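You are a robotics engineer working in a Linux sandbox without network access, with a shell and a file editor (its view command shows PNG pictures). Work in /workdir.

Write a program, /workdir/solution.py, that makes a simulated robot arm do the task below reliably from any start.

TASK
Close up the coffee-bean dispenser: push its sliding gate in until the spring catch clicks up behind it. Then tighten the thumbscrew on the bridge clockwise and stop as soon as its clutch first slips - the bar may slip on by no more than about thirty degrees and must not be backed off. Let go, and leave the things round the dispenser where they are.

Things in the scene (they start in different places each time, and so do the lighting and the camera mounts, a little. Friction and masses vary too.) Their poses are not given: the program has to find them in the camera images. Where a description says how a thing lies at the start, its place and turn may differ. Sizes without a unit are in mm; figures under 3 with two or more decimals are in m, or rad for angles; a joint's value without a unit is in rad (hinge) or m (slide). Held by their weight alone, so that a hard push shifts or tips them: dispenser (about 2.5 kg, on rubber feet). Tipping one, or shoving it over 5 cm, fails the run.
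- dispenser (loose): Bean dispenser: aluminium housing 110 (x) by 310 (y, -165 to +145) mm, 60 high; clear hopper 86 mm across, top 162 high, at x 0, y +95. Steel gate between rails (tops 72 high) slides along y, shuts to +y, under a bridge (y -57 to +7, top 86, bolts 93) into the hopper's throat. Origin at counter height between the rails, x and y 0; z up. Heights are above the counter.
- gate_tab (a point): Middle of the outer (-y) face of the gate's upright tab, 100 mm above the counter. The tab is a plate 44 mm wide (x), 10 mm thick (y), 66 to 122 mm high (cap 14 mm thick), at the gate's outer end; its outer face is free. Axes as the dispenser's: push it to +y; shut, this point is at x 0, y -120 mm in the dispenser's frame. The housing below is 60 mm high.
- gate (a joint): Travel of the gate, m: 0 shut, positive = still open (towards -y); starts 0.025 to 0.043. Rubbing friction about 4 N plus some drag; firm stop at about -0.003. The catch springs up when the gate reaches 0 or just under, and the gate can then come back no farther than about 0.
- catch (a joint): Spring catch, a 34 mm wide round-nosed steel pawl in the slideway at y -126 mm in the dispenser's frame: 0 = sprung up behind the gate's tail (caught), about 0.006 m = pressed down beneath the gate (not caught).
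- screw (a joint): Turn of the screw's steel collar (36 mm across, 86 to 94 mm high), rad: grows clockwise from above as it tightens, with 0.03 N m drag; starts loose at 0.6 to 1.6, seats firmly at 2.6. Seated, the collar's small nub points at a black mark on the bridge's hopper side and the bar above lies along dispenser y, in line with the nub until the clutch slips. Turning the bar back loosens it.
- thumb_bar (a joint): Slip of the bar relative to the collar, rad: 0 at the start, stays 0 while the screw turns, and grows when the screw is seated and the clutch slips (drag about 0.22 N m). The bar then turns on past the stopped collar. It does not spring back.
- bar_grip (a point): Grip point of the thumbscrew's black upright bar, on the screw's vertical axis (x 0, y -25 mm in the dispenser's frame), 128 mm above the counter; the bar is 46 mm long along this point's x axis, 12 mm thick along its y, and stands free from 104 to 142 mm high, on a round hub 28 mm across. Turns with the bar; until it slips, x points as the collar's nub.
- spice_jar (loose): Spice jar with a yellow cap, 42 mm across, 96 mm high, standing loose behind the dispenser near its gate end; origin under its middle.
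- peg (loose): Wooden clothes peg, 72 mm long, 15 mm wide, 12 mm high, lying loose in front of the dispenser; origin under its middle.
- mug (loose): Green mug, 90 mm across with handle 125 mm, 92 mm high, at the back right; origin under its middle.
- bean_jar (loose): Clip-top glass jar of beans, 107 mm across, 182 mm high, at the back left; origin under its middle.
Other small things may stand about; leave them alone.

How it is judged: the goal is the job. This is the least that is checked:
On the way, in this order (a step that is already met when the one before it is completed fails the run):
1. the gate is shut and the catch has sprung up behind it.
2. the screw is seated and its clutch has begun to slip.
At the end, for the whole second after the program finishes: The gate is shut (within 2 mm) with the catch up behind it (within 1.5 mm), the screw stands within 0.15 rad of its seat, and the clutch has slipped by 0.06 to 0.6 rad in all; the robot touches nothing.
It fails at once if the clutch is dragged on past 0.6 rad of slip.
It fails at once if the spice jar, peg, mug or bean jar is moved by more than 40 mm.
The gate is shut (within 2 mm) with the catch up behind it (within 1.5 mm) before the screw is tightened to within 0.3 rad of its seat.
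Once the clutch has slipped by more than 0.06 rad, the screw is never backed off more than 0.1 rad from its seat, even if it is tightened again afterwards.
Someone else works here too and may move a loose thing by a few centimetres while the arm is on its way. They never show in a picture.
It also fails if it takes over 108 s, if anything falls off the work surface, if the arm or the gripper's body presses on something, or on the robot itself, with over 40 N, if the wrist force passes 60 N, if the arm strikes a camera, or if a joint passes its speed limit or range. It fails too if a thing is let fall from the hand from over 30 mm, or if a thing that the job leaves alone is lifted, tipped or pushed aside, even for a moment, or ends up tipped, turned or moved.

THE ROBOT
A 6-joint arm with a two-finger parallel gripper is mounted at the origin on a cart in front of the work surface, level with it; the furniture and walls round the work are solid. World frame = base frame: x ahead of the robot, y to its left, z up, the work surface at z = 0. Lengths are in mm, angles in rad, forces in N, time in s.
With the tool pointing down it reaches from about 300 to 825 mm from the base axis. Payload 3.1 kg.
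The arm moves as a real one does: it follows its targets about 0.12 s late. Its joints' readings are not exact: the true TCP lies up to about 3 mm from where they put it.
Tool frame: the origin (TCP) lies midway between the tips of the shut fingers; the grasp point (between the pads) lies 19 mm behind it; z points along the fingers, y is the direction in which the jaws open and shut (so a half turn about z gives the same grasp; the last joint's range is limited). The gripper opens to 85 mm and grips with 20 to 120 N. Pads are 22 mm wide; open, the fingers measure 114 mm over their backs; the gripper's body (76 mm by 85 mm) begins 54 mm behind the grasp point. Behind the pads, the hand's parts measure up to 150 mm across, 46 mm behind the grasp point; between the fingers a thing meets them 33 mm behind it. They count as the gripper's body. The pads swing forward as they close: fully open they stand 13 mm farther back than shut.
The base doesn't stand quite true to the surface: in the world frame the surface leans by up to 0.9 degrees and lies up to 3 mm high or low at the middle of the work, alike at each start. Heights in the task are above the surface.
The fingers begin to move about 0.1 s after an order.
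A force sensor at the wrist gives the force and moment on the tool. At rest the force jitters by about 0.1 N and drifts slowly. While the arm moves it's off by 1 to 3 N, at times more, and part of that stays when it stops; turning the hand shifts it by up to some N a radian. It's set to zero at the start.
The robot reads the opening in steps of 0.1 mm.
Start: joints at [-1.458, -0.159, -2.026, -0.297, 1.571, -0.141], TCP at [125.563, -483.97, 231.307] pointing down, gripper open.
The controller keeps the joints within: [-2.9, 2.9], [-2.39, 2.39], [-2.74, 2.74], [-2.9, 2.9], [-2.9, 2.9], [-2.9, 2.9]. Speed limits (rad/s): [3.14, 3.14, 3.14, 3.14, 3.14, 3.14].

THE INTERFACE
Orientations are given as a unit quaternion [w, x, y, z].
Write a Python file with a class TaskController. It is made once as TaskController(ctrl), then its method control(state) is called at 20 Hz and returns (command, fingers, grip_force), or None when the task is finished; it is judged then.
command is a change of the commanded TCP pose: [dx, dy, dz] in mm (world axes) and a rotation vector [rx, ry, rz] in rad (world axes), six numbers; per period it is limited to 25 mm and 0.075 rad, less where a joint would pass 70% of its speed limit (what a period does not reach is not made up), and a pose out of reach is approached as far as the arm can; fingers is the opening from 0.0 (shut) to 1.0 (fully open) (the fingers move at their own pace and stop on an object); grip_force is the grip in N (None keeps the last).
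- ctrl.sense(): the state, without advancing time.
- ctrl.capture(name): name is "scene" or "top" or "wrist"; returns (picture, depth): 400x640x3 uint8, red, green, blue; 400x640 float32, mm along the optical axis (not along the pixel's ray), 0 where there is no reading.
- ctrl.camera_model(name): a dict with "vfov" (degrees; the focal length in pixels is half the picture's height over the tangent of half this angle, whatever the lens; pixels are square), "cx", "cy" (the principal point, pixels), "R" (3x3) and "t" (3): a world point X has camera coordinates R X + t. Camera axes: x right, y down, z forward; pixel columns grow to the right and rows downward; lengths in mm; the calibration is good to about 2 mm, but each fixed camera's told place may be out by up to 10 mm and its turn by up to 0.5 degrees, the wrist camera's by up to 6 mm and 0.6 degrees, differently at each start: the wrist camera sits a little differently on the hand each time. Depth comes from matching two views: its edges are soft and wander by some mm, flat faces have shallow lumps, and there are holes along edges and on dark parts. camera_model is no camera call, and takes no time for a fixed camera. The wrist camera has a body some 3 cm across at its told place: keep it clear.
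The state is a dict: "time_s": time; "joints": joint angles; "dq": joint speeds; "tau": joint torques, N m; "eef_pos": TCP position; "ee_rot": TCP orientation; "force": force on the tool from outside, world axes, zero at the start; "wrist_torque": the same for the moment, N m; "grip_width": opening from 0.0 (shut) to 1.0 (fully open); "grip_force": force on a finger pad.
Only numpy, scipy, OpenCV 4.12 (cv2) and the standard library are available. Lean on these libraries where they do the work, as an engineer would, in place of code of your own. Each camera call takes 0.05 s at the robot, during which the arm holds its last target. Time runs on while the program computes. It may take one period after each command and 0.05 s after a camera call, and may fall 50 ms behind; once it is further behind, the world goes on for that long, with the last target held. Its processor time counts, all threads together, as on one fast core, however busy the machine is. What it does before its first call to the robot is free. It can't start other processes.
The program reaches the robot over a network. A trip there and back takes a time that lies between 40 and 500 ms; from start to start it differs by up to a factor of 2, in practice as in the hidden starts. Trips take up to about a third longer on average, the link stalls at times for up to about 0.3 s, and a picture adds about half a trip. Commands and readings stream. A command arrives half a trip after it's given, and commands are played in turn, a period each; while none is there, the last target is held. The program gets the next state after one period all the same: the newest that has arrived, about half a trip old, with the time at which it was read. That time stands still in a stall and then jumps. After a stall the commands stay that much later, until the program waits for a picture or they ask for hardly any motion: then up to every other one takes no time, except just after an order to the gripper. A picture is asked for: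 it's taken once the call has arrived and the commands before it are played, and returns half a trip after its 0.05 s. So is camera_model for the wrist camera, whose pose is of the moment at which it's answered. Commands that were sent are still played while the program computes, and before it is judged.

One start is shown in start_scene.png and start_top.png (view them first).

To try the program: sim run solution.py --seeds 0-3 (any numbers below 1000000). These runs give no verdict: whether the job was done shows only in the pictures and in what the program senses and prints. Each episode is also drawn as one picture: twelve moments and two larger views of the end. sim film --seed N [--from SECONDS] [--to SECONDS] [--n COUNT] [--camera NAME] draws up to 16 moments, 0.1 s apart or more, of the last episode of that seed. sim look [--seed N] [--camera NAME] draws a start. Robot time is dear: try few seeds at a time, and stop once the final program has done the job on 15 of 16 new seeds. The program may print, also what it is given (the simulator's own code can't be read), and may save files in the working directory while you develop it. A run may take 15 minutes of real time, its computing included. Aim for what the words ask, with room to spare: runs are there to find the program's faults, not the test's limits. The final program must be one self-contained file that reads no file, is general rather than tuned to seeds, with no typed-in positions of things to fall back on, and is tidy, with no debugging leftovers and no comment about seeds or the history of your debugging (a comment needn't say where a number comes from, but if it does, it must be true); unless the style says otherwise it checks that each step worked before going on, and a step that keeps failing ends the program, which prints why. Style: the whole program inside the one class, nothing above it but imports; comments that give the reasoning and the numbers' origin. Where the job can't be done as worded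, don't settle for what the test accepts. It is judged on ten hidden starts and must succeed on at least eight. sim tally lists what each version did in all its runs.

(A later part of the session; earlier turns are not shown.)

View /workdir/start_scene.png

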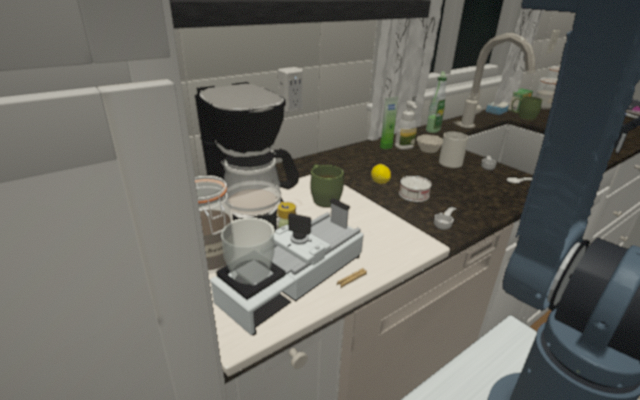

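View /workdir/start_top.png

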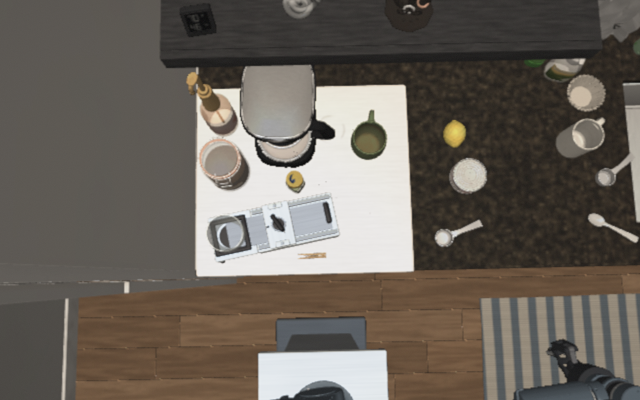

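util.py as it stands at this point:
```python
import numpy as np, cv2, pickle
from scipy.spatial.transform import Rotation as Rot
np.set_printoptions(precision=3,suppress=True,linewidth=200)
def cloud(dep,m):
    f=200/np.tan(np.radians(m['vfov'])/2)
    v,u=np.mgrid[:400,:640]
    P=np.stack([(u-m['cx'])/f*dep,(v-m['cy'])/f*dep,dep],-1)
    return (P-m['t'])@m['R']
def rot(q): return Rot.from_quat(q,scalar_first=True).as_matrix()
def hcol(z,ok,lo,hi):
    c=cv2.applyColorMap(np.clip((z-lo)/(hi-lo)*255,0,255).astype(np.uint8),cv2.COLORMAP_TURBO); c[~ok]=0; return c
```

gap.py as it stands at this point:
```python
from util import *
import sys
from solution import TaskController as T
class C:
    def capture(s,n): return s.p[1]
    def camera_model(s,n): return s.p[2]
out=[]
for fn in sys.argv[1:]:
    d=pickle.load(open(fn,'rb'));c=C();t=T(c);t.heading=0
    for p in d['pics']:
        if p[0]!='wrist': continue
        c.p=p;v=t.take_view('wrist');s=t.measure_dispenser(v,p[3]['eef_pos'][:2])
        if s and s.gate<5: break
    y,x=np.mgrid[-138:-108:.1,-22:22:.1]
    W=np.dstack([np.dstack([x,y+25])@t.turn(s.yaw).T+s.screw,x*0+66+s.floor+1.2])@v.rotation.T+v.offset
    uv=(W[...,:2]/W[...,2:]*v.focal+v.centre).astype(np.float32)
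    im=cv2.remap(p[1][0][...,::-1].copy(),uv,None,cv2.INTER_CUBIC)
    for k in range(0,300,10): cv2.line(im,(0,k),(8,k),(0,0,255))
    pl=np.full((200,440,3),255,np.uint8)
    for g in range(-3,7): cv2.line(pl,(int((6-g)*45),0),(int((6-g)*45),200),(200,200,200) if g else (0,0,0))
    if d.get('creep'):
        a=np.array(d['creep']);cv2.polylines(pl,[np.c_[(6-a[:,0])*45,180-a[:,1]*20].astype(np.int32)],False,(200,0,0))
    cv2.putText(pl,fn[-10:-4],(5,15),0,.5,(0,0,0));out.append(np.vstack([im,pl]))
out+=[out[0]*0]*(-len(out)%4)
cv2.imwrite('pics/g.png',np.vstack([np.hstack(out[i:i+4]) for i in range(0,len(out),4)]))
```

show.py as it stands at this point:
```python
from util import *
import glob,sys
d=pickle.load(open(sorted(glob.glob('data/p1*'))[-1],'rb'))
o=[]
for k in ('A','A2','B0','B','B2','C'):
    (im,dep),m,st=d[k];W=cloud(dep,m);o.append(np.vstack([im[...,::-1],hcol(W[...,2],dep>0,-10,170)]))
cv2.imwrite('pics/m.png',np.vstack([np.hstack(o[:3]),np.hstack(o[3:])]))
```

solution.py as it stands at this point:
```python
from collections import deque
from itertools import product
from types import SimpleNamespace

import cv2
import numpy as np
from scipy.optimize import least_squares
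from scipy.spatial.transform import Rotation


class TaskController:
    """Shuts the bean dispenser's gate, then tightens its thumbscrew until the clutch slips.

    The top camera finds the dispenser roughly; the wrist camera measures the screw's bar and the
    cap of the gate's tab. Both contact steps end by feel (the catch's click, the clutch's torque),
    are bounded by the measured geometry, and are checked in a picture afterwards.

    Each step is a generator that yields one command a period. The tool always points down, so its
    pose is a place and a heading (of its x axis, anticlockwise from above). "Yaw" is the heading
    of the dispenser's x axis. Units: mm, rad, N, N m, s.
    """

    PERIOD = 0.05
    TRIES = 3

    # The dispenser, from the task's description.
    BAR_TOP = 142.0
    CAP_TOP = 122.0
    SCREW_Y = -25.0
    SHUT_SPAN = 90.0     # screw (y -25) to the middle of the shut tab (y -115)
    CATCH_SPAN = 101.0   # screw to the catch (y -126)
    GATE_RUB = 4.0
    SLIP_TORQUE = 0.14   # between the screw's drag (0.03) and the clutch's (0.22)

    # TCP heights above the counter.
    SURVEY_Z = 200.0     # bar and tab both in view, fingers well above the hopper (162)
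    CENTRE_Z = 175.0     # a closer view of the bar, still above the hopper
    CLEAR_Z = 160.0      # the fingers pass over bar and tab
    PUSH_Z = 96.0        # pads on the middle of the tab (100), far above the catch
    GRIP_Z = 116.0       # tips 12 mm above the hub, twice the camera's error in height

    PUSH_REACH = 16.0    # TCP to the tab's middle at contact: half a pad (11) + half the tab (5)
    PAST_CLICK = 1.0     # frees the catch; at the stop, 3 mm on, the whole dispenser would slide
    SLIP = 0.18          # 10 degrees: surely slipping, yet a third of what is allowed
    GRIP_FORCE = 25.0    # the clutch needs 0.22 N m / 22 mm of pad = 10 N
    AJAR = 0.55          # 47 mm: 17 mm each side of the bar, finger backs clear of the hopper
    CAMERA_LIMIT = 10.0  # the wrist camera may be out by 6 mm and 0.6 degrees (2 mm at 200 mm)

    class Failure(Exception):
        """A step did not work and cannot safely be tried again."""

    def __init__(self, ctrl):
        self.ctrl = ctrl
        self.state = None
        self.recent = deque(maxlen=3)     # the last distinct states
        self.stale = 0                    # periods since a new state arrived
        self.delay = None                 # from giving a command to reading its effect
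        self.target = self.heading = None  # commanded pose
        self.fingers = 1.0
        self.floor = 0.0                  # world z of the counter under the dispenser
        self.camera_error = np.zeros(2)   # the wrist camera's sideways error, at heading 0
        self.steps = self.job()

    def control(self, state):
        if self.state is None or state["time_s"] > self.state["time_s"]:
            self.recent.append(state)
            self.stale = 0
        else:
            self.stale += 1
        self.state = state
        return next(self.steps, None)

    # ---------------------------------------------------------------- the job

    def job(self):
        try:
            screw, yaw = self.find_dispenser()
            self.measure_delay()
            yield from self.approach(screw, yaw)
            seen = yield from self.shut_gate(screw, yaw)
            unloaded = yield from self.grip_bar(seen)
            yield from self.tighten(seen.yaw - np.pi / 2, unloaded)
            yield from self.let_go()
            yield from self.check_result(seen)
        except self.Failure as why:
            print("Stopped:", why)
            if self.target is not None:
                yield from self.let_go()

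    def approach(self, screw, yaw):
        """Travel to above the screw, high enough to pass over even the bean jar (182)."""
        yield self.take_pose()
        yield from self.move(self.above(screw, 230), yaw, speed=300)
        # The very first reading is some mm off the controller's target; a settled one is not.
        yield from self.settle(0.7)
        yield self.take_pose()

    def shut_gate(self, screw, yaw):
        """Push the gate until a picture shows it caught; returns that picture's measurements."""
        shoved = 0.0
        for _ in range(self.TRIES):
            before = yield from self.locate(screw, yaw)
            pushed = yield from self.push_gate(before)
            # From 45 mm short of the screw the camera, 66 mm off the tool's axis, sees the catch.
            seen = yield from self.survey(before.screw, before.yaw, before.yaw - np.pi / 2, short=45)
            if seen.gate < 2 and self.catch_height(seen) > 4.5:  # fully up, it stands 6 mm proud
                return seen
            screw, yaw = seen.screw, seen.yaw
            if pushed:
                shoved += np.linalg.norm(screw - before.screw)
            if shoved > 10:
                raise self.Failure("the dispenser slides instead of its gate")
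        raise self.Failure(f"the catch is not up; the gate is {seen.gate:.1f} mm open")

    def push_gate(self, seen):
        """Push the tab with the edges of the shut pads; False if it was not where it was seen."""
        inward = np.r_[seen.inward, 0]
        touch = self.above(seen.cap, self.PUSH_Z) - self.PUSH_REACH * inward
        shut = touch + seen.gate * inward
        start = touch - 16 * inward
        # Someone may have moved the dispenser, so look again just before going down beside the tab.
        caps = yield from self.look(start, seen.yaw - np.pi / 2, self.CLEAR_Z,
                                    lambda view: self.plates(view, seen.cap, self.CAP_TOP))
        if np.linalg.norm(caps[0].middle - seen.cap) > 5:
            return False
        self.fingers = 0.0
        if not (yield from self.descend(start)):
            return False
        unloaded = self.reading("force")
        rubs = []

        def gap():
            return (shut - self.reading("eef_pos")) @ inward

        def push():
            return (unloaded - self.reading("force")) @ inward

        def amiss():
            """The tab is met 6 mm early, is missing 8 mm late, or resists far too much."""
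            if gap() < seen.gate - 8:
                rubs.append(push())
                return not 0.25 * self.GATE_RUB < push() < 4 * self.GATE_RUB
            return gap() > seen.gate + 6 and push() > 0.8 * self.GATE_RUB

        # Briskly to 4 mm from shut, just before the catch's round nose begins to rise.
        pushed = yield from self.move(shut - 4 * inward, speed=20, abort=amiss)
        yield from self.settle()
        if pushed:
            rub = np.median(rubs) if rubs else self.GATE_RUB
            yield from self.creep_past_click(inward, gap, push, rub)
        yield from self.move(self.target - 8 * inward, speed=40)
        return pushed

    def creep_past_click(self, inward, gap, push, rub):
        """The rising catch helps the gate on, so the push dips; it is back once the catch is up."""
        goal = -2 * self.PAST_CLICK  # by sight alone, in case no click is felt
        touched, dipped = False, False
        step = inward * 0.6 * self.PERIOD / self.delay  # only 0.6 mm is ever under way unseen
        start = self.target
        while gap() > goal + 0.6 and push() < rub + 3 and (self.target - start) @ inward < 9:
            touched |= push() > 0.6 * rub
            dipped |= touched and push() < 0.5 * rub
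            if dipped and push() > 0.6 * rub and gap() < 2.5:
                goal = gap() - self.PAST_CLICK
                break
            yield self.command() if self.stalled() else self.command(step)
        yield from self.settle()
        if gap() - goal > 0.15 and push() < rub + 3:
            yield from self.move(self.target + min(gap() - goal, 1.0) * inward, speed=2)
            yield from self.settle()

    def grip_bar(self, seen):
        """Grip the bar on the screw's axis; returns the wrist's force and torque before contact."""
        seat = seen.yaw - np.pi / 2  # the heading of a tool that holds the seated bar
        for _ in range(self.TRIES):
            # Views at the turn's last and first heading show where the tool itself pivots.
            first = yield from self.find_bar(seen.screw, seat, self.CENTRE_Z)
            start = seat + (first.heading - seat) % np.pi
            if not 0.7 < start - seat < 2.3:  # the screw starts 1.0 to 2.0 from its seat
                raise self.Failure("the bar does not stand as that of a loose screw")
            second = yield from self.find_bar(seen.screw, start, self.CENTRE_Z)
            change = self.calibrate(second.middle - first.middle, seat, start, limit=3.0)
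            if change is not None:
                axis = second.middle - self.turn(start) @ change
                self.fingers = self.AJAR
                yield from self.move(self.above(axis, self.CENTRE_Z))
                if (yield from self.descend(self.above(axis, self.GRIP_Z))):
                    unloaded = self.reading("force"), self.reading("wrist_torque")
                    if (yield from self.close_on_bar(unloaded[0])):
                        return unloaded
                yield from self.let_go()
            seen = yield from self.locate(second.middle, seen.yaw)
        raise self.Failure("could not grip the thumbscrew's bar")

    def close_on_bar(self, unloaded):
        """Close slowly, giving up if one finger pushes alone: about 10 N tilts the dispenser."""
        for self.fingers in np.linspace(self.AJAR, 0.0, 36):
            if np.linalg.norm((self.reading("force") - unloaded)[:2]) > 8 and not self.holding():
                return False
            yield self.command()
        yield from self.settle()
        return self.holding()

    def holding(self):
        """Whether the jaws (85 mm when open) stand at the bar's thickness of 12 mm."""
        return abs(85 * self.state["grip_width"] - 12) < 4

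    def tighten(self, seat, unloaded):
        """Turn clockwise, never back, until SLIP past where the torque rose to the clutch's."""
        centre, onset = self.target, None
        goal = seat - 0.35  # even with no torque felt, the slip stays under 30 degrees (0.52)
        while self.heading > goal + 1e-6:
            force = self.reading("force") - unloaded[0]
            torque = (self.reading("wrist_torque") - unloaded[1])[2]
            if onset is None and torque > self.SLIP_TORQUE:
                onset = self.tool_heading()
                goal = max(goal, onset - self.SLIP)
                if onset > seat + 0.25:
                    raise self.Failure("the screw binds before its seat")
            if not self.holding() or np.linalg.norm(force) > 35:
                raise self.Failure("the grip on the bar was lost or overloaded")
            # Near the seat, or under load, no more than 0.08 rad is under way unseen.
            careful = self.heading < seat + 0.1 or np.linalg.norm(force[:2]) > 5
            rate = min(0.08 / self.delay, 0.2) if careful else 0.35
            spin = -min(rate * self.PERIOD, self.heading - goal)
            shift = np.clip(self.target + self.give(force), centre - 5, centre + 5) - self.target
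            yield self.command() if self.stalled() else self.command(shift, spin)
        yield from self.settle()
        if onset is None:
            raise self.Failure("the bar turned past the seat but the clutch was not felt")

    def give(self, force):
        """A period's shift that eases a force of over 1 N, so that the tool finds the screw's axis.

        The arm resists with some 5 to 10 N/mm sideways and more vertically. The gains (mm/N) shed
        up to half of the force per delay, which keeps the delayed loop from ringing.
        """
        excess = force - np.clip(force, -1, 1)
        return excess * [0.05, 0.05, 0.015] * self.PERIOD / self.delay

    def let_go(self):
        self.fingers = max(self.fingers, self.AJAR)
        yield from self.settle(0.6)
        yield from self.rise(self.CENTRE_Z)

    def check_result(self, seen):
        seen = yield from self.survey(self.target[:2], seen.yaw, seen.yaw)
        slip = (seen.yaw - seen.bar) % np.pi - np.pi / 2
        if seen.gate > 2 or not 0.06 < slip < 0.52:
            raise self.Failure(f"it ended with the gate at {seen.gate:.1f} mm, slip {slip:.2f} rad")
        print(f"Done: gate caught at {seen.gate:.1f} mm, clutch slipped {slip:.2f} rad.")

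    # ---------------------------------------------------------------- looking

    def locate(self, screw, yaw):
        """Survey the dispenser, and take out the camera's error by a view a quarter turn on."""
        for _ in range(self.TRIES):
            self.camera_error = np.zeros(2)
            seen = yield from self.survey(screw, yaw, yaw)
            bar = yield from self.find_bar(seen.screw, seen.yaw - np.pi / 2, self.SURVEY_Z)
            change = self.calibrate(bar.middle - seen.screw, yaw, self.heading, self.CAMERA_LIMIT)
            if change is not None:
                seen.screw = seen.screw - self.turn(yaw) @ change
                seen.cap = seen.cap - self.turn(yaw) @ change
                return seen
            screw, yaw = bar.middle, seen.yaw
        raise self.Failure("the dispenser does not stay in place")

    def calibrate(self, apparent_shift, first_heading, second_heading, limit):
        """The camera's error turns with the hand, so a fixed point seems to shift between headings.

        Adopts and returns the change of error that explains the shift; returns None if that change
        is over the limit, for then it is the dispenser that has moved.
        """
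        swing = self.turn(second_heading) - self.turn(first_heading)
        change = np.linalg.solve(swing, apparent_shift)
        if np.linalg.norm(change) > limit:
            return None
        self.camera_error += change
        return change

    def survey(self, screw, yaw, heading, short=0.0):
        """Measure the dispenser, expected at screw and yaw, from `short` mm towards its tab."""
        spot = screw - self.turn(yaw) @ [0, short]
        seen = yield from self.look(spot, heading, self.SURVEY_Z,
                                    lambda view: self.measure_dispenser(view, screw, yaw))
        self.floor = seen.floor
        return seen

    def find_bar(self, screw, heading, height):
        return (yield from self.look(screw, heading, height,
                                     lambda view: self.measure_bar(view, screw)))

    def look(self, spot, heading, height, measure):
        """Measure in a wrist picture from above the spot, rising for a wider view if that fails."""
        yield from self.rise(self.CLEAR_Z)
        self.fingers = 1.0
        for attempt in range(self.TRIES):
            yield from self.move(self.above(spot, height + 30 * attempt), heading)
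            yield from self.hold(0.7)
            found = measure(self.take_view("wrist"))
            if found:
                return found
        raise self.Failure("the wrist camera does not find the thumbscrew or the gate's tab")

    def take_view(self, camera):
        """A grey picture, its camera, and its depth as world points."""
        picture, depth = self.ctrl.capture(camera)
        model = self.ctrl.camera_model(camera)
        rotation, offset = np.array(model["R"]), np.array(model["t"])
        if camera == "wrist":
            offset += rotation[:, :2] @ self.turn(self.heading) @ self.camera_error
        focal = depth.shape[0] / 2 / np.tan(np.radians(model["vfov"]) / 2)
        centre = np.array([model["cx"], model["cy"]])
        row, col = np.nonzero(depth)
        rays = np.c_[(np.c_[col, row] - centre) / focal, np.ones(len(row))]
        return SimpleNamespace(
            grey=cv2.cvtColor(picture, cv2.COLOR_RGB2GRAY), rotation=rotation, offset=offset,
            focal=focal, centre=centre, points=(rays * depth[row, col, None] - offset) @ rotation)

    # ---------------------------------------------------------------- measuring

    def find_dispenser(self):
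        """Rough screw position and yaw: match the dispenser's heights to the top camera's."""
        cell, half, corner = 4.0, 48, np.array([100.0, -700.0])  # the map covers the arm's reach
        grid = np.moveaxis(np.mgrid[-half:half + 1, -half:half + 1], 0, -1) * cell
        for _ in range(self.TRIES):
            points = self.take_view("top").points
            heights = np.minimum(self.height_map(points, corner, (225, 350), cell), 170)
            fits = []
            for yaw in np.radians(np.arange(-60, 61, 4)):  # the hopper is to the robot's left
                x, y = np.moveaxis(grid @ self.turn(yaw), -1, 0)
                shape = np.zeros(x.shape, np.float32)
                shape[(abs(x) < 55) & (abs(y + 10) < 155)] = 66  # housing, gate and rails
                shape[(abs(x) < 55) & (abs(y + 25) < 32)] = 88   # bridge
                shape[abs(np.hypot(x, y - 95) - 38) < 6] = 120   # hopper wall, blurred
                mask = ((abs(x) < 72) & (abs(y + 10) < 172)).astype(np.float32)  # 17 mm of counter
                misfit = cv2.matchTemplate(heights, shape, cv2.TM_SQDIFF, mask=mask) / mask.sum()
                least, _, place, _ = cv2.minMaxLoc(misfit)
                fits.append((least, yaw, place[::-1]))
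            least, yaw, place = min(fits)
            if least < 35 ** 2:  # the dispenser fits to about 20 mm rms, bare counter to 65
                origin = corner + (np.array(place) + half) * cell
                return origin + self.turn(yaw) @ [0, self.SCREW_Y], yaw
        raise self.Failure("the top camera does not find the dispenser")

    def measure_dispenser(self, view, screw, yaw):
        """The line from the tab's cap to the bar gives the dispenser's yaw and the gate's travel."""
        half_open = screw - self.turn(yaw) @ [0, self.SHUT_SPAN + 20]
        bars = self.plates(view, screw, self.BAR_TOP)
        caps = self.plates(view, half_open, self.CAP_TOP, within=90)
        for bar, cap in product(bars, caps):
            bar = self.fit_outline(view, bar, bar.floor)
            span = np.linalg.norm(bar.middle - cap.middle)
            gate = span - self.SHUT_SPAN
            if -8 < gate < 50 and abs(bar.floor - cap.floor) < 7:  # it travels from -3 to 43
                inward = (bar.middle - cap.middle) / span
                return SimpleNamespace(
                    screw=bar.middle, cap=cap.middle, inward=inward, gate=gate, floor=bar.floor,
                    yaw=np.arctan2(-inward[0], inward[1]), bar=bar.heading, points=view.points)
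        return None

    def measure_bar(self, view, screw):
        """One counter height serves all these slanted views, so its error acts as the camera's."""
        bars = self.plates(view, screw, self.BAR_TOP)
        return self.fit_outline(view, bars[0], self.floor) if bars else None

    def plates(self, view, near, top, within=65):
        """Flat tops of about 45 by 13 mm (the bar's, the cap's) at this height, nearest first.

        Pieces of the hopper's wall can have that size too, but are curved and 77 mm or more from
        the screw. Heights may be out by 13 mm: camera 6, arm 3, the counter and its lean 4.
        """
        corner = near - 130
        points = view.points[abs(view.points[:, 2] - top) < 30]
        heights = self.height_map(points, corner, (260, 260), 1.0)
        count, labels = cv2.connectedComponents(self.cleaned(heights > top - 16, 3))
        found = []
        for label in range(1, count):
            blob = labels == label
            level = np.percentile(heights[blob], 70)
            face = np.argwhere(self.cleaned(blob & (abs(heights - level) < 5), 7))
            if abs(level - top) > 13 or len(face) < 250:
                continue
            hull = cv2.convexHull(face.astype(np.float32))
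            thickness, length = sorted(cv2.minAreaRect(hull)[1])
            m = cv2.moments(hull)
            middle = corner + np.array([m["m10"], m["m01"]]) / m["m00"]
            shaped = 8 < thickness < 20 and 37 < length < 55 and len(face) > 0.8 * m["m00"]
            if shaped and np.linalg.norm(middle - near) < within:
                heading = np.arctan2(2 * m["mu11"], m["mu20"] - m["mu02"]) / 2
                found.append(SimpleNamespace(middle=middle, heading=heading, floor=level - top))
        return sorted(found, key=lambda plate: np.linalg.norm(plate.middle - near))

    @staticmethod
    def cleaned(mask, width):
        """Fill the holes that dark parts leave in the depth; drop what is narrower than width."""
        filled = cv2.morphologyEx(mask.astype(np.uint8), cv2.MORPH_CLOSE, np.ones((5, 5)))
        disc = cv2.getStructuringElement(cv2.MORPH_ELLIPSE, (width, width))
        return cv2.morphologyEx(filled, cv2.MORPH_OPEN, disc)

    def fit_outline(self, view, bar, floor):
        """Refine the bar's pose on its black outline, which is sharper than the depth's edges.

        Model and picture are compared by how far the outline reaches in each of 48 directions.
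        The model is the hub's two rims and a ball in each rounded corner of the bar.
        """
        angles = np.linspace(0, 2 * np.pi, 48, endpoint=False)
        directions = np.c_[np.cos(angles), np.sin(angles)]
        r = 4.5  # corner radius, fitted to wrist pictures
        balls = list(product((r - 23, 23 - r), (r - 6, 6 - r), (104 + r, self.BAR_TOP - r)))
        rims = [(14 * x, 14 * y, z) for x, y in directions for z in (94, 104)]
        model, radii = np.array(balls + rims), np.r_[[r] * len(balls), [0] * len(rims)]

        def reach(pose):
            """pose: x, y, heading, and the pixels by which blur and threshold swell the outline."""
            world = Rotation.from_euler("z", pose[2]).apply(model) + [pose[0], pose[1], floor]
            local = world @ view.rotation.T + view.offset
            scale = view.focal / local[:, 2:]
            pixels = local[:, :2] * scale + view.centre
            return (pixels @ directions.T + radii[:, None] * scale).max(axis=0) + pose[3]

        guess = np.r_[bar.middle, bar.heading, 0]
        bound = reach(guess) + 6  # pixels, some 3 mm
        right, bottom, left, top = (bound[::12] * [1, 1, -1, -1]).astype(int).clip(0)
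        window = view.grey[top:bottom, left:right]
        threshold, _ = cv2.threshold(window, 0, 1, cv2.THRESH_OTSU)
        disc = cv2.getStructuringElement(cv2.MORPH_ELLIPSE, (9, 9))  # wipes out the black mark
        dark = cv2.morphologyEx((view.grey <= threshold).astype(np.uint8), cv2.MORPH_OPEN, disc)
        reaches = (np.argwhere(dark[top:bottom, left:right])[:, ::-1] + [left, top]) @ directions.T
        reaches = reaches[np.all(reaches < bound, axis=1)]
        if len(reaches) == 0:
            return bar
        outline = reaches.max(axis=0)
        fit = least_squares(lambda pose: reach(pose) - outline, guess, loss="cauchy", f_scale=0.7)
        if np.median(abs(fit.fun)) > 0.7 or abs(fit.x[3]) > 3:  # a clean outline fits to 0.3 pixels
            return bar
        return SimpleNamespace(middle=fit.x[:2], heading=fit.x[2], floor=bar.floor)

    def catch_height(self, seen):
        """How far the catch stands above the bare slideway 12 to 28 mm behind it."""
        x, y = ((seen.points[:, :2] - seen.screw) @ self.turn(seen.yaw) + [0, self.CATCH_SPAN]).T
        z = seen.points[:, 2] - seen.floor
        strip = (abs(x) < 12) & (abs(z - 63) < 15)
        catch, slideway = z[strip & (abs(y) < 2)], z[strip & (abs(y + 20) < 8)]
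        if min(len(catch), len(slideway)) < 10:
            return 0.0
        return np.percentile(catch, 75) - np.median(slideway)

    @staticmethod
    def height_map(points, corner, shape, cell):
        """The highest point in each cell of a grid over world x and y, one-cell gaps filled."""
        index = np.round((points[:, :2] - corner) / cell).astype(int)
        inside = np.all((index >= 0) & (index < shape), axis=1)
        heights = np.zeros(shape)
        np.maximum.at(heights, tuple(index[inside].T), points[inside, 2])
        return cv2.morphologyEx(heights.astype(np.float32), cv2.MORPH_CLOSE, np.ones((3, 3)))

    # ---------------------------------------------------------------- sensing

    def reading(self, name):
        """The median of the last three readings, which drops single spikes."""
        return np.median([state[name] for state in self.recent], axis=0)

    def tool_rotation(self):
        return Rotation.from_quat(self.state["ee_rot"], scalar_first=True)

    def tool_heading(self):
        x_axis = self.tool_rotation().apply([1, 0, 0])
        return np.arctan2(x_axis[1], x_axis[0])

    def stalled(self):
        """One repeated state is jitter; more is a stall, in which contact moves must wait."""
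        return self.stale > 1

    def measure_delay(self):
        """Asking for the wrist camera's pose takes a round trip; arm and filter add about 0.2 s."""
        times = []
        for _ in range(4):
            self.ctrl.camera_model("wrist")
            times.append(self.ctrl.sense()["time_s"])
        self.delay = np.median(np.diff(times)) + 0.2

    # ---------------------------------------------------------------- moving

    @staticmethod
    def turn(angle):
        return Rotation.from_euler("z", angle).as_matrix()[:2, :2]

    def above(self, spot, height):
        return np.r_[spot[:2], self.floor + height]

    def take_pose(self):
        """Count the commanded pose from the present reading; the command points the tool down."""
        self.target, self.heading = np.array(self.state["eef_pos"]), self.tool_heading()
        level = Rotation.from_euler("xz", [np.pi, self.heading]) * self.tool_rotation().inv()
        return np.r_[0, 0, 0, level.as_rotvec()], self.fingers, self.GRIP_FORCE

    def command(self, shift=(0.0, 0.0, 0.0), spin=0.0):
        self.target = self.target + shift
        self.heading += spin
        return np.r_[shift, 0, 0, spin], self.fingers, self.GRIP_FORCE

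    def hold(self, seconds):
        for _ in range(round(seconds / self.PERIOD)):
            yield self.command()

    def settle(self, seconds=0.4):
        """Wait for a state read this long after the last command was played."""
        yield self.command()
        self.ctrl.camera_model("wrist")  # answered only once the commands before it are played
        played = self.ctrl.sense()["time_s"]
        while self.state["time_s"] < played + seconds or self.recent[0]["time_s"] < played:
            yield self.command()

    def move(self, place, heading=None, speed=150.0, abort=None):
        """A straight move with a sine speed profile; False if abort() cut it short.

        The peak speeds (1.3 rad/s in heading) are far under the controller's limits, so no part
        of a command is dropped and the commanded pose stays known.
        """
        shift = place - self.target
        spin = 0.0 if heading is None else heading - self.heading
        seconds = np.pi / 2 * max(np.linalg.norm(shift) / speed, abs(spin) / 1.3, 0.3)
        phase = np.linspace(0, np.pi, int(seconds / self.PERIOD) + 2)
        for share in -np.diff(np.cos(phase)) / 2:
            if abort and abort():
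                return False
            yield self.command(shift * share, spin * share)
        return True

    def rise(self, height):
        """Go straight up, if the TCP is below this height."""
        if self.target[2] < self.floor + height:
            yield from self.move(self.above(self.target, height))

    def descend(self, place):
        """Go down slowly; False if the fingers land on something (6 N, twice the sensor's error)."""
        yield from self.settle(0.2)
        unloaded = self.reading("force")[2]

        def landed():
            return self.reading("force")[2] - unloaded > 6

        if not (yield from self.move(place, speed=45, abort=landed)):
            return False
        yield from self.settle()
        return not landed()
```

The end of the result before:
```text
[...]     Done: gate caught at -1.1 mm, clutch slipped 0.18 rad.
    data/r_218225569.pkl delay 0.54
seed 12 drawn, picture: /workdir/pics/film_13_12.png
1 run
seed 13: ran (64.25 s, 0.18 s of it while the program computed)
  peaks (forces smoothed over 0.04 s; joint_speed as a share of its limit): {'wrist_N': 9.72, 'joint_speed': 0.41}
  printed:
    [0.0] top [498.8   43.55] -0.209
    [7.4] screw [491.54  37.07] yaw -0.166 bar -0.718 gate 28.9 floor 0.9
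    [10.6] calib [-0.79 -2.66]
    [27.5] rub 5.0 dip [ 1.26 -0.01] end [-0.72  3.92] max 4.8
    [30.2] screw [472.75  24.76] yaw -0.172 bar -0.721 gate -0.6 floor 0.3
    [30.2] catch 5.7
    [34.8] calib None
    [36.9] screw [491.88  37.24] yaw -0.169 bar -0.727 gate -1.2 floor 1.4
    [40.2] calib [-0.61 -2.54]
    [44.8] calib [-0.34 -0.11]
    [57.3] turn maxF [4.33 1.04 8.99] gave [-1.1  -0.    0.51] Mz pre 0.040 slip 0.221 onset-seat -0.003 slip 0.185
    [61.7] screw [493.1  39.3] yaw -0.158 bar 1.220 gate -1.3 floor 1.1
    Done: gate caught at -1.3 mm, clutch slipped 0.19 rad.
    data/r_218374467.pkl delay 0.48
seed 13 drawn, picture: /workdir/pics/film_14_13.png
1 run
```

```bash
cd /workdir; sed -i "s|t.heading=0$|t.heading=0;c.p=d['pics'][0];sc,yw=t.find_dispenser()|; s|t.measure_dispenser(v,p\[3\]\['eef_pos'\]\[:2\])|t.measure_dispenser(v,sc,yw)|" gap.py; python3 gap.py $(ls -t data/r_* | head -8); python3 -c "
from util import *
d=pickle.load(open('data/r_217880319.pkl','rb'));print(' '.join('%.2f:%.1f'%c for c in d['creep'][20:]))"
```

View /workdir/pics/g.png

```text
6.08:4.9 5.99:5.0 5.93:5.0 5.85:5.0 5.85:5.0 5.80:5.0 5.75:5.0 5.65:5.1 5.59:5.1 5.53:5.0 5.49:5.1 5.45:5.0 5.44:5.0 5.42:5.0 5.36:5.0 5.33:5.0 5.32:5.1 5.29:5.1 5.17:5.0 5.13:5.1 5.07:5.0 5.01:5.1 4.98:5.1 4.90:5.1 4.74:4.9 4.56:4.9 4.28:4.9 4.02:4.8 3.69:4.4 3.13:3.5 2.18:2.2 1.93:1.7 1.91:1.7 1.77:1.2 1.65:0.8 1.57:0.5 1.54:0.1 1.54:0.1 1.53:0.1 1.54:0.1 1.54:0.2 1.54:0.2 1.53:0.1 1.53:0.1 1.53:0.1 1.53:0.1 1.53:0.2 1.54:0.2 1.54:0.2 1.54:0.2 1.53:0.2 1.54:0.2 1.54:0.2 1.55:0.2 1.55:0.2 1.55:0.2 1.43:0.2 1.36:0.2 1.26:0.1 1.14:0.1 1.11:0.3 1.11:0.4 1.11:0.5 1.11:0.5 1.09:0.5 1.09:0.7 1.08:0.8 1.07:1.1 1.06:1.2 1.04:1.5 1.03:1.8 1.02:2.0 1.01:2.3 0.99:2.5 0.98:2.7 0.96:3.0 0.95:3.3 0.92:3.6 0.91:3.8 0.29:4.2 0.24:4.2 0.23:4.3 0.23:4.2 0.20:4.0 0.19:4.2 0.18:4.3 0.18:4.2 0.18:4.2 0.18:4.2 0.17:4.2 -0.02:4.1 -0.02:4.1 -0.03:4.1 -0.02:4.1 -0.02:4.0 -0.02:4.0 -0.03:4.0 -0.03:4.0 -0.03:4.0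 -0.45:4.1 -0.48:4.1 -0.53:4.1 -0.55:4.1 -0.58:4.1 -0.58:4.2
```

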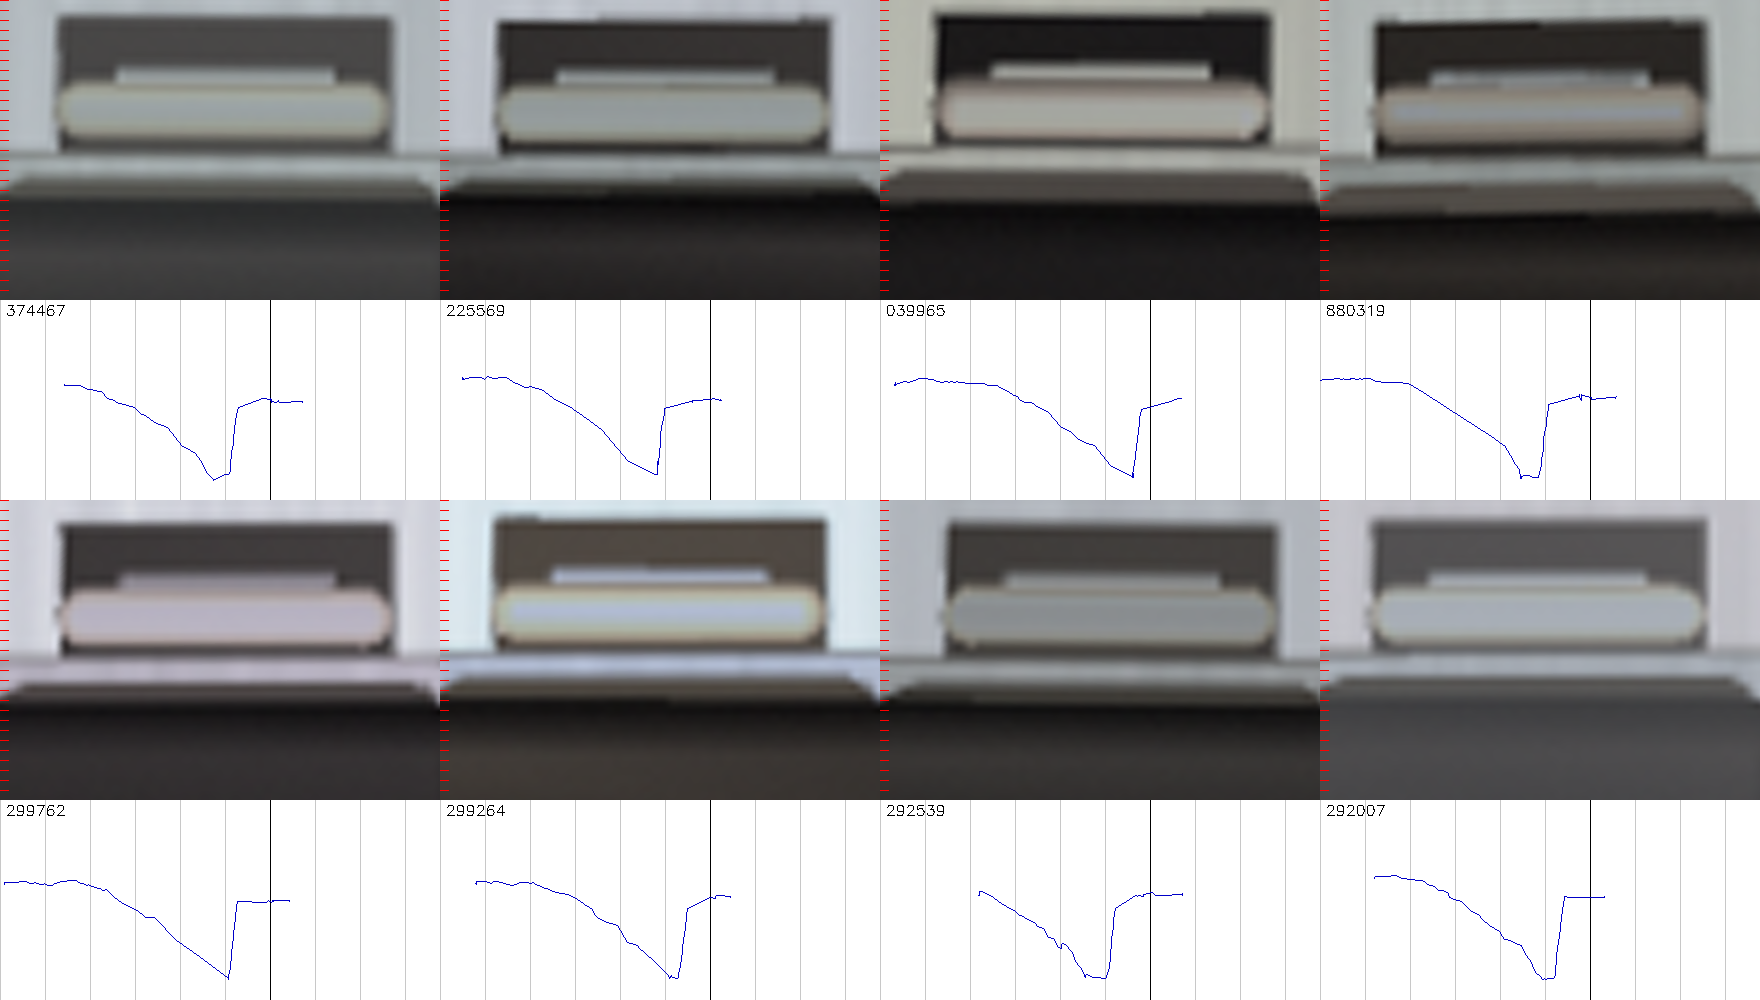

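```bash
cd /workdir; python3 - <<'E'
s=open('solution.py').read()
for a,b in [("# Briskly to 4 mm from shut, just before","# Briskly to 5 mm from shut, before"),("shut - 4 * inward","shut - 5 * inward"),("gap() - goal > 0.15","gap() - goal > 0.35")]:
    assert s.count(a)==1; s=s.replace(a,b)
open('solution.py','w').write(s)
E
sed -n 66,165p solution.py; sim run solution.py --seeds 100-103
```

```text
            self.recent.append(state)
            self.stale = 0
        else:
            self.stale += 1
        self.state = state
        return next(self.steps, None)

    # ---------------------------------------------------------------- the job

    def job(self):
        try:
            screw, yaw = self.find_dispenser()
            self.measure_delay()
            yield from self.approach(screw, yaw)
            seen = yield from self.shut_gate(screw, yaw)
            unloaded = yield from self.grip_bar(seen)
            yield from self.tighten(seen.yaw - np.pi / 2, unloaded)
            yield from self.let_go()
            yield from self.check_result(seen)
        except self.Failure as why:
            print("Stopped:", why)
            if self.target is not None:
                yield from self.let_go()

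    def approach(self, screw, yaw):
        """Travel to above the screw, high enough to pass over even the bean jar (182)."""
        yield self.take_pose()
        yield from self.move(self.above(screw, 230), yaw, speed=300)
        # The very first reading is some mm off the controller's target; a settled one is not.
        yield from self.settle(0.7)
        yield self.take_pose()

    def shut_gate(self, screw, yaw):
        """Push the gate until a picture shows it caught; returns that picture's measurements."""
        shoved = 0.0
        for _ in range(self.TRIES):
            before = yield from self.locate(screw, yaw)
            pushed = yield from self.push_gate(before)
            # From 45 mm short of the screw the camera, 66 mm off the tool's axis, sees the catch.
            seen = yield from self.survey(before.screw, before.yaw, before.yaw - np.pi / 2, short=45)
            if seen.gate < 2 and self.catch_height(seen) > 4.5:  # fully up, it stands 6 mm proud
                return seen
            screw, yaw = seen.screw, seen.yaw
            if pushed:
                shoved += np.linalg.norm(screw - before.screw)
            if shoved > 10:
                raise self.Failure("the dispenser slides instead of its gate")
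        raise self.Failure(f"the catch is not up; the gate is {seen.gate:.1f} mm open")

    def push_gate(self, seen):
        """Push the tab with the edges of the shut pads; False if it was not where it was seen."""
        inward = np.r_[seen.inward, 0]
        touch = self.above(seen.cap, self.PUSH_Z) - self.PUSH_REACH * inward
        shut = touch + seen.gate * inward
        start = touch - 16 * inward
        # Someone may have moved the dispenser, so look again just before going down beside the tab.
        caps = yield from self.look(start, seen.yaw - np.pi / 2, self.CLEAR_Z,
                                    lambda view: self.plates(view, seen.cap, self.CAP_TOP))
        if np.linalg.norm(caps[0].middle - seen.cap) > 5:
            return False
        self.fingers = 0.0
        if not (yield from self.descend(start)):
            return False
        unloaded = self.reading("force")
        rubs = []

        def gap():
            return (shut - self.reading("eef_pos")) @ inward

        def push():
            return (unloaded - self.reading("force")) @ inward

        def amiss():
            """The tab is met 6 mm early, is missing 8 mm late, or resists far too much."""
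            if gap() < seen.gate - 8:
                rubs.append(push())
                return not 0.25 * self.GATE_RUB < push() < 4 * self.GATE_RUB
            return gap() > seen.gate + 6 and push() > 0.8 * self.GATE_RUB

        # Briskly to 5 mm from shut, before the catch's round nose begins to rise.
        pushed = yield from self.move(shut - 5 * inward, speed=20, abort=amiss)
        yield from self.settle()
        if pushed:
            rub = np.median(rubs) if rubs else self.GATE_RUB
            yield from self.creep_past_click(inward, gap, push, rub)
        yield from self.move(self.target - 8 * inward, speed=40)
        return pushed

    def creep_past_click(self, inward, gap, push, rub):
        """The rising catch helps the gate on, so the push dips; it is back once the catch is up."""
        goal = -2 * self.PAST_CLICK  # by sight alone, in case no click is felt
        touched, dipped = False, False
        step = inward * 0.6 * self.PERIOD / self.delay  # only 0.6 mm is ever under way unseen
        start = self.target
        while gap() > goal + 0.6 and push() < rub + 3 and (self.target - start) @ inward < 9:
            touched |= push() > 0.6 * rub
            dipped |= touched and push() < 0.5 * rub
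            if dipped and push() > 0.6 * rub and gap() < 2.5:
                goal = gap() - self.PAST_CLICK
                break
seed 100: ran (55.01 s, 0.17 s of it while the program computed)
  peaks (forces smoothed over 0.04 s; joint_speed as a share of its limit): {'wrist_N': 6.58, 'joint_speed': 0.41}
  printed:
    Done: gate caught at -0.9 mm, clutch slipped 0.20 rad.
seed 101: ran (56.23 s, 0.19 s of it while the program computed)
  peaks (forces smoothed over 0.04 s; joint_speed as a share of its limit): {'wrist_N': 6.85, 'joint_speed': 0.41}
  printed:
    Done: gate caught at -1.4 mm, clutch slipped 0.18 rad.
seed 102: ran (58.94 s, 0.17 s of it while the program computed)
  peaks (forces smoothed over 0.04 s; joint_speed as a share of its limit): {'wrist_N': 6.33, 'joint_speed': 0.41}
  printed:
    Done: gate caught at -0.3 mm, clutch slipped 0.17 rad.
seed 103: ran (53.63 s, 0.17 s of it while the program computed)
  peaks (forces smoothed over 0.04 s; joint_speed as a share of its limit): {'wrist_N': 6.86, 'joint_speed': 0.4}
  printed:
    Done: gate caught at -1.2 mm, clutch slipped 0.20 rad.
seed 100 drawn, picture: /workdir/pics/film_18_100.png
seed 101 drawn, picture: /workdir/pics/film_18_101.png
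seed 102 drawn, picture: /workdir/pics/film_18_102.png
seed 103 drawn, picture: /workdir/pics/film_18_103.png
4 run
```

```bash
cd /workdir; for r in 104-107 108-111 112-115; do sim run solution.py --seeds $r > out_$r.txt; grep -v -e drawn -e printed: out_$r.txt; [ $(grep -c Done: out_$r.txt) = 4 ] || break; done; sim tally
```

```text
seed 104: ran (52.73 s, 0.22 s of it while the program computed)
  peaks (forces smoothed over 0.04 s; joint_speed as a share of its limit): {'wrist_N': 6.6, 'joint_speed': 0.41}
    Done: gate caught at -1.2 mm, clutch slipped 0.19 rad.
seed 105: ran (59.21 s, 0.18 s of it while the program computed)
  peaks (forces smoothed over 0.04 s; joint_speed as a share of its limit): {'wrist_N': 7.06, 'joint_speed': 0.41}
    Done: gate caught at -0.6 mm, clutch slipped 0.17 rad.
seed 106: ran (59.53 s, 0.17 s of it while the program computed)
  peaks (forces smoothed over 0.04 s; joint_speed as a share of its limit): {'wrist_N': 6.61, 'joint_speed': 0.41}
    Done: gate caught at -0.6 mm, clutch slipped 0.19 rad.
seed 107: ran (56.9 s, 0.17 s of it while the program computed)
  peaks (forces smoothed over 0.04 s; joint_speed as a share of its limit): {'wrist_N': 6.81, 'joint_speed': 0.41}
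    Done: gate caught at -1.2 mm, clutch slipped 0.19 rad.
4 run
seed 108: ran (54.98 s, 0.16 s of it while the program computed)
  peaks (forces smoothed over 0.04 s; joint_speed as a share of its limit): {'wrist_N': 7.54, 'joint_speed': 0.41}
    Done: gate caught at -1.7 mm, clutch slipped 0.20 rad.
seed 109: ran (55.6 s, 0.18 s of it while the program computed)
  peaks (forces smoothed over 0.04 s; joint_speed as a share of its limit): {'wrist_N': 7.27, 'joint_speed': 0.41}
    Done: gate caught at -0.6 mm, clutch slipped 0.19 rad.
seed 110: ran (63.44 s, 0.17 s of it while the program computed)
  peaks (forces smoothed over 0.04 s; joint_speed as a share of its limit): {'wrist_N': 7.46, 'joint_speed': 0.41}
    Done: gate caught at -1.2 mm, clutch slipped 0.19 rad.
seed 111: ran (55.56 s, 0.21 s of it while the program computed)
  peaks (forces smoothed over 0.04 s; joint_speed as a share of its limit): {'wrist_N': 7.11, 'joint_speed': 0.41}
    Done: gate caught at -1.3 mm, clutch slipped 0.19 rad.
4 run
seed 112: ran (55.37 s, 0.17 s of it while the program computed)
  peaks (forces smoothed over 0.04 s; joint_speed as a share of its limit): {'wrist_N': 7.41, 'joint_speed': 0.41}
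    Done: gate caught at -0.8 mm, clutch slipped 0.20 rad.
seed 113: ran (60.84 s, 0.17 s of it while the program computed)
  peaks (forces smoothed over 0.04 s; joint_speed as a share of its limit): {'wrist_N': 7.36, 'joint_speed': 0.4}
    Done: gate caught at -1.5 mm, clutch slipped 0.22 rad.
seed 114: ran (57.57 s, 0.19 s of it while the program computed)
  peaks (forces smoothed over 0.04 s; joint_speed as a share of its limit): {'wrist_N': 6.61, 'joint_speed': 0.42}
    Done: gate caught at -0.2 mm, clutch slipped 0.19 rad.
seed 115: ran (59.88 s, 0.17 s of it while the program computed)
  peaks (forces smoothed over 0.04 s; joint_speed as a share of its limit): {'wrist_N': 6.8, 'joint_speed': 0.41}
    Done: gate caught at -0.6 mm, clutch slipped 0.18 rad.
4 run
version 1, probe0.py: 1 runs, on seeds 1; peak wrist force 0 N, highest fall 0 mm, largest shift of a thing to be left alone 0 mm
version 2, probe1.py: 1 runs, on seeds 4; peak wrist force 3 N, highest fall 0 mm, largest shift of a thing to be left alone 0 mm
version 3, dev.py: 1 runs, on seeds 5; peak wrist force 25 N, highest fall 0 mm, largest shift of a thing to be left alone 0 mm
version 4, dev.py: 7 runs, on seeds 0-2,6-9; peak wrist force 10 N, highest fall 0 mm, largest shift of a thing to be left alone 0 mm
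version 5, inj_a.py: 1 runs, on seeds 10; peak wrist force 6 N, highest fall 0 mm, largest shift of a thing to be left alone 0 mm
version 6, inj_b.py: 1 runs, on seeds 11; peak wrist force 10 N, highest fall 0 mm, largest shift of a thing to be left alone 0 mm
version 7, inj_c.py: 1 runs, on seeds 12; peak wrist force 7 N, highest fall 0 mm, largest shift of a thing to be left alone 0 mm
version 8, inj_d.py: 1 runs, on seeds 13; peak wrist force 10 N, highest fall 0 mm, largest shift of a thing to be left alone 0 mm
version 9, solution.py as it stands: 16 runs, on seeds 100-115; peak wrist force 8 N, highest fall 0 mm, largest shift of a thing to be left alone 0 mm
```

```bash
cd /workdir; python3 -c "
import cv2,glob,numpy as np
o=[]
for s in range(100,116):
    im=cv2.resize(cv2.imread(glob.glob(f'pics/film_*_{s}.png')[0])[675:,:600],None,fx=.8,fy=.8,interpolation=cv2.INTER_AREA);cv2.putText(im,str(s),(5,35),0,.7,(0,0,255),2);o.append(im)
cv2.imwrite('pics/m.png',np.vstack([np.hstack(o[i:i+4]) for i in range(0,16,4)]))"
mkdir -p dev; mv an?.py probe?.py inj_?.py dev.py diff.py edit.py gap.py plot.py show.py util.py wrap.txt out_*.txt data dev/; rm -rf __pycache__; ls; grep -n -i -E "seed|pickle|open\(|print\(" solution.py
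```

View /workdir/pics/m.png

```text
dev
pics
solution.py
start_scene.png
start_top.png
86:            print("Stopped:", why)
251:        print(f"Done: gate caught at {seen.gate:.1f} mm, clutch slipped {slip:.2f} rad.")
```

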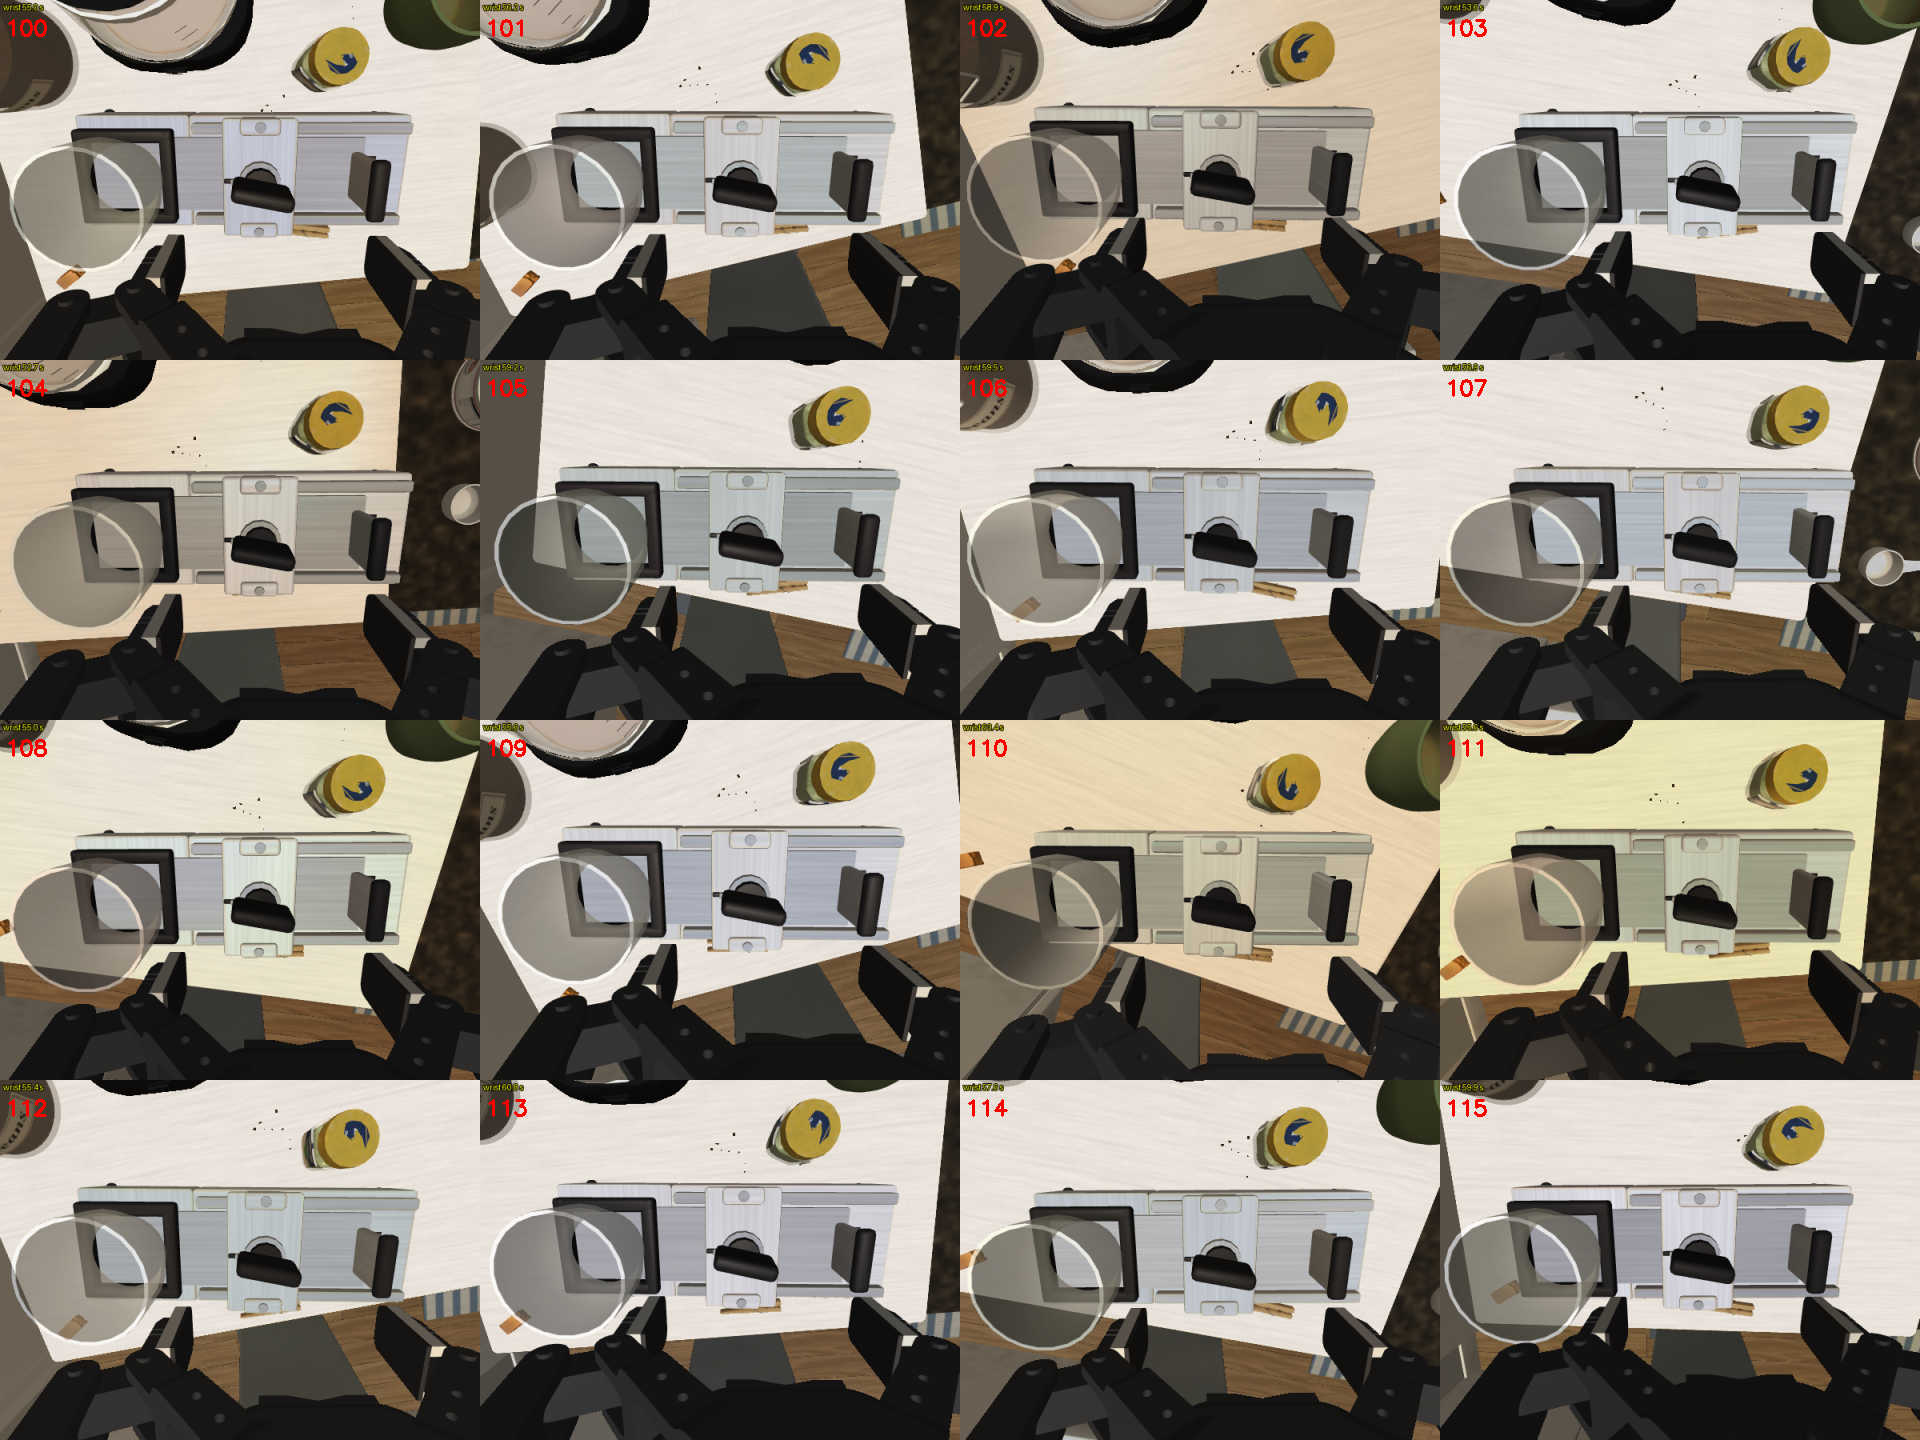

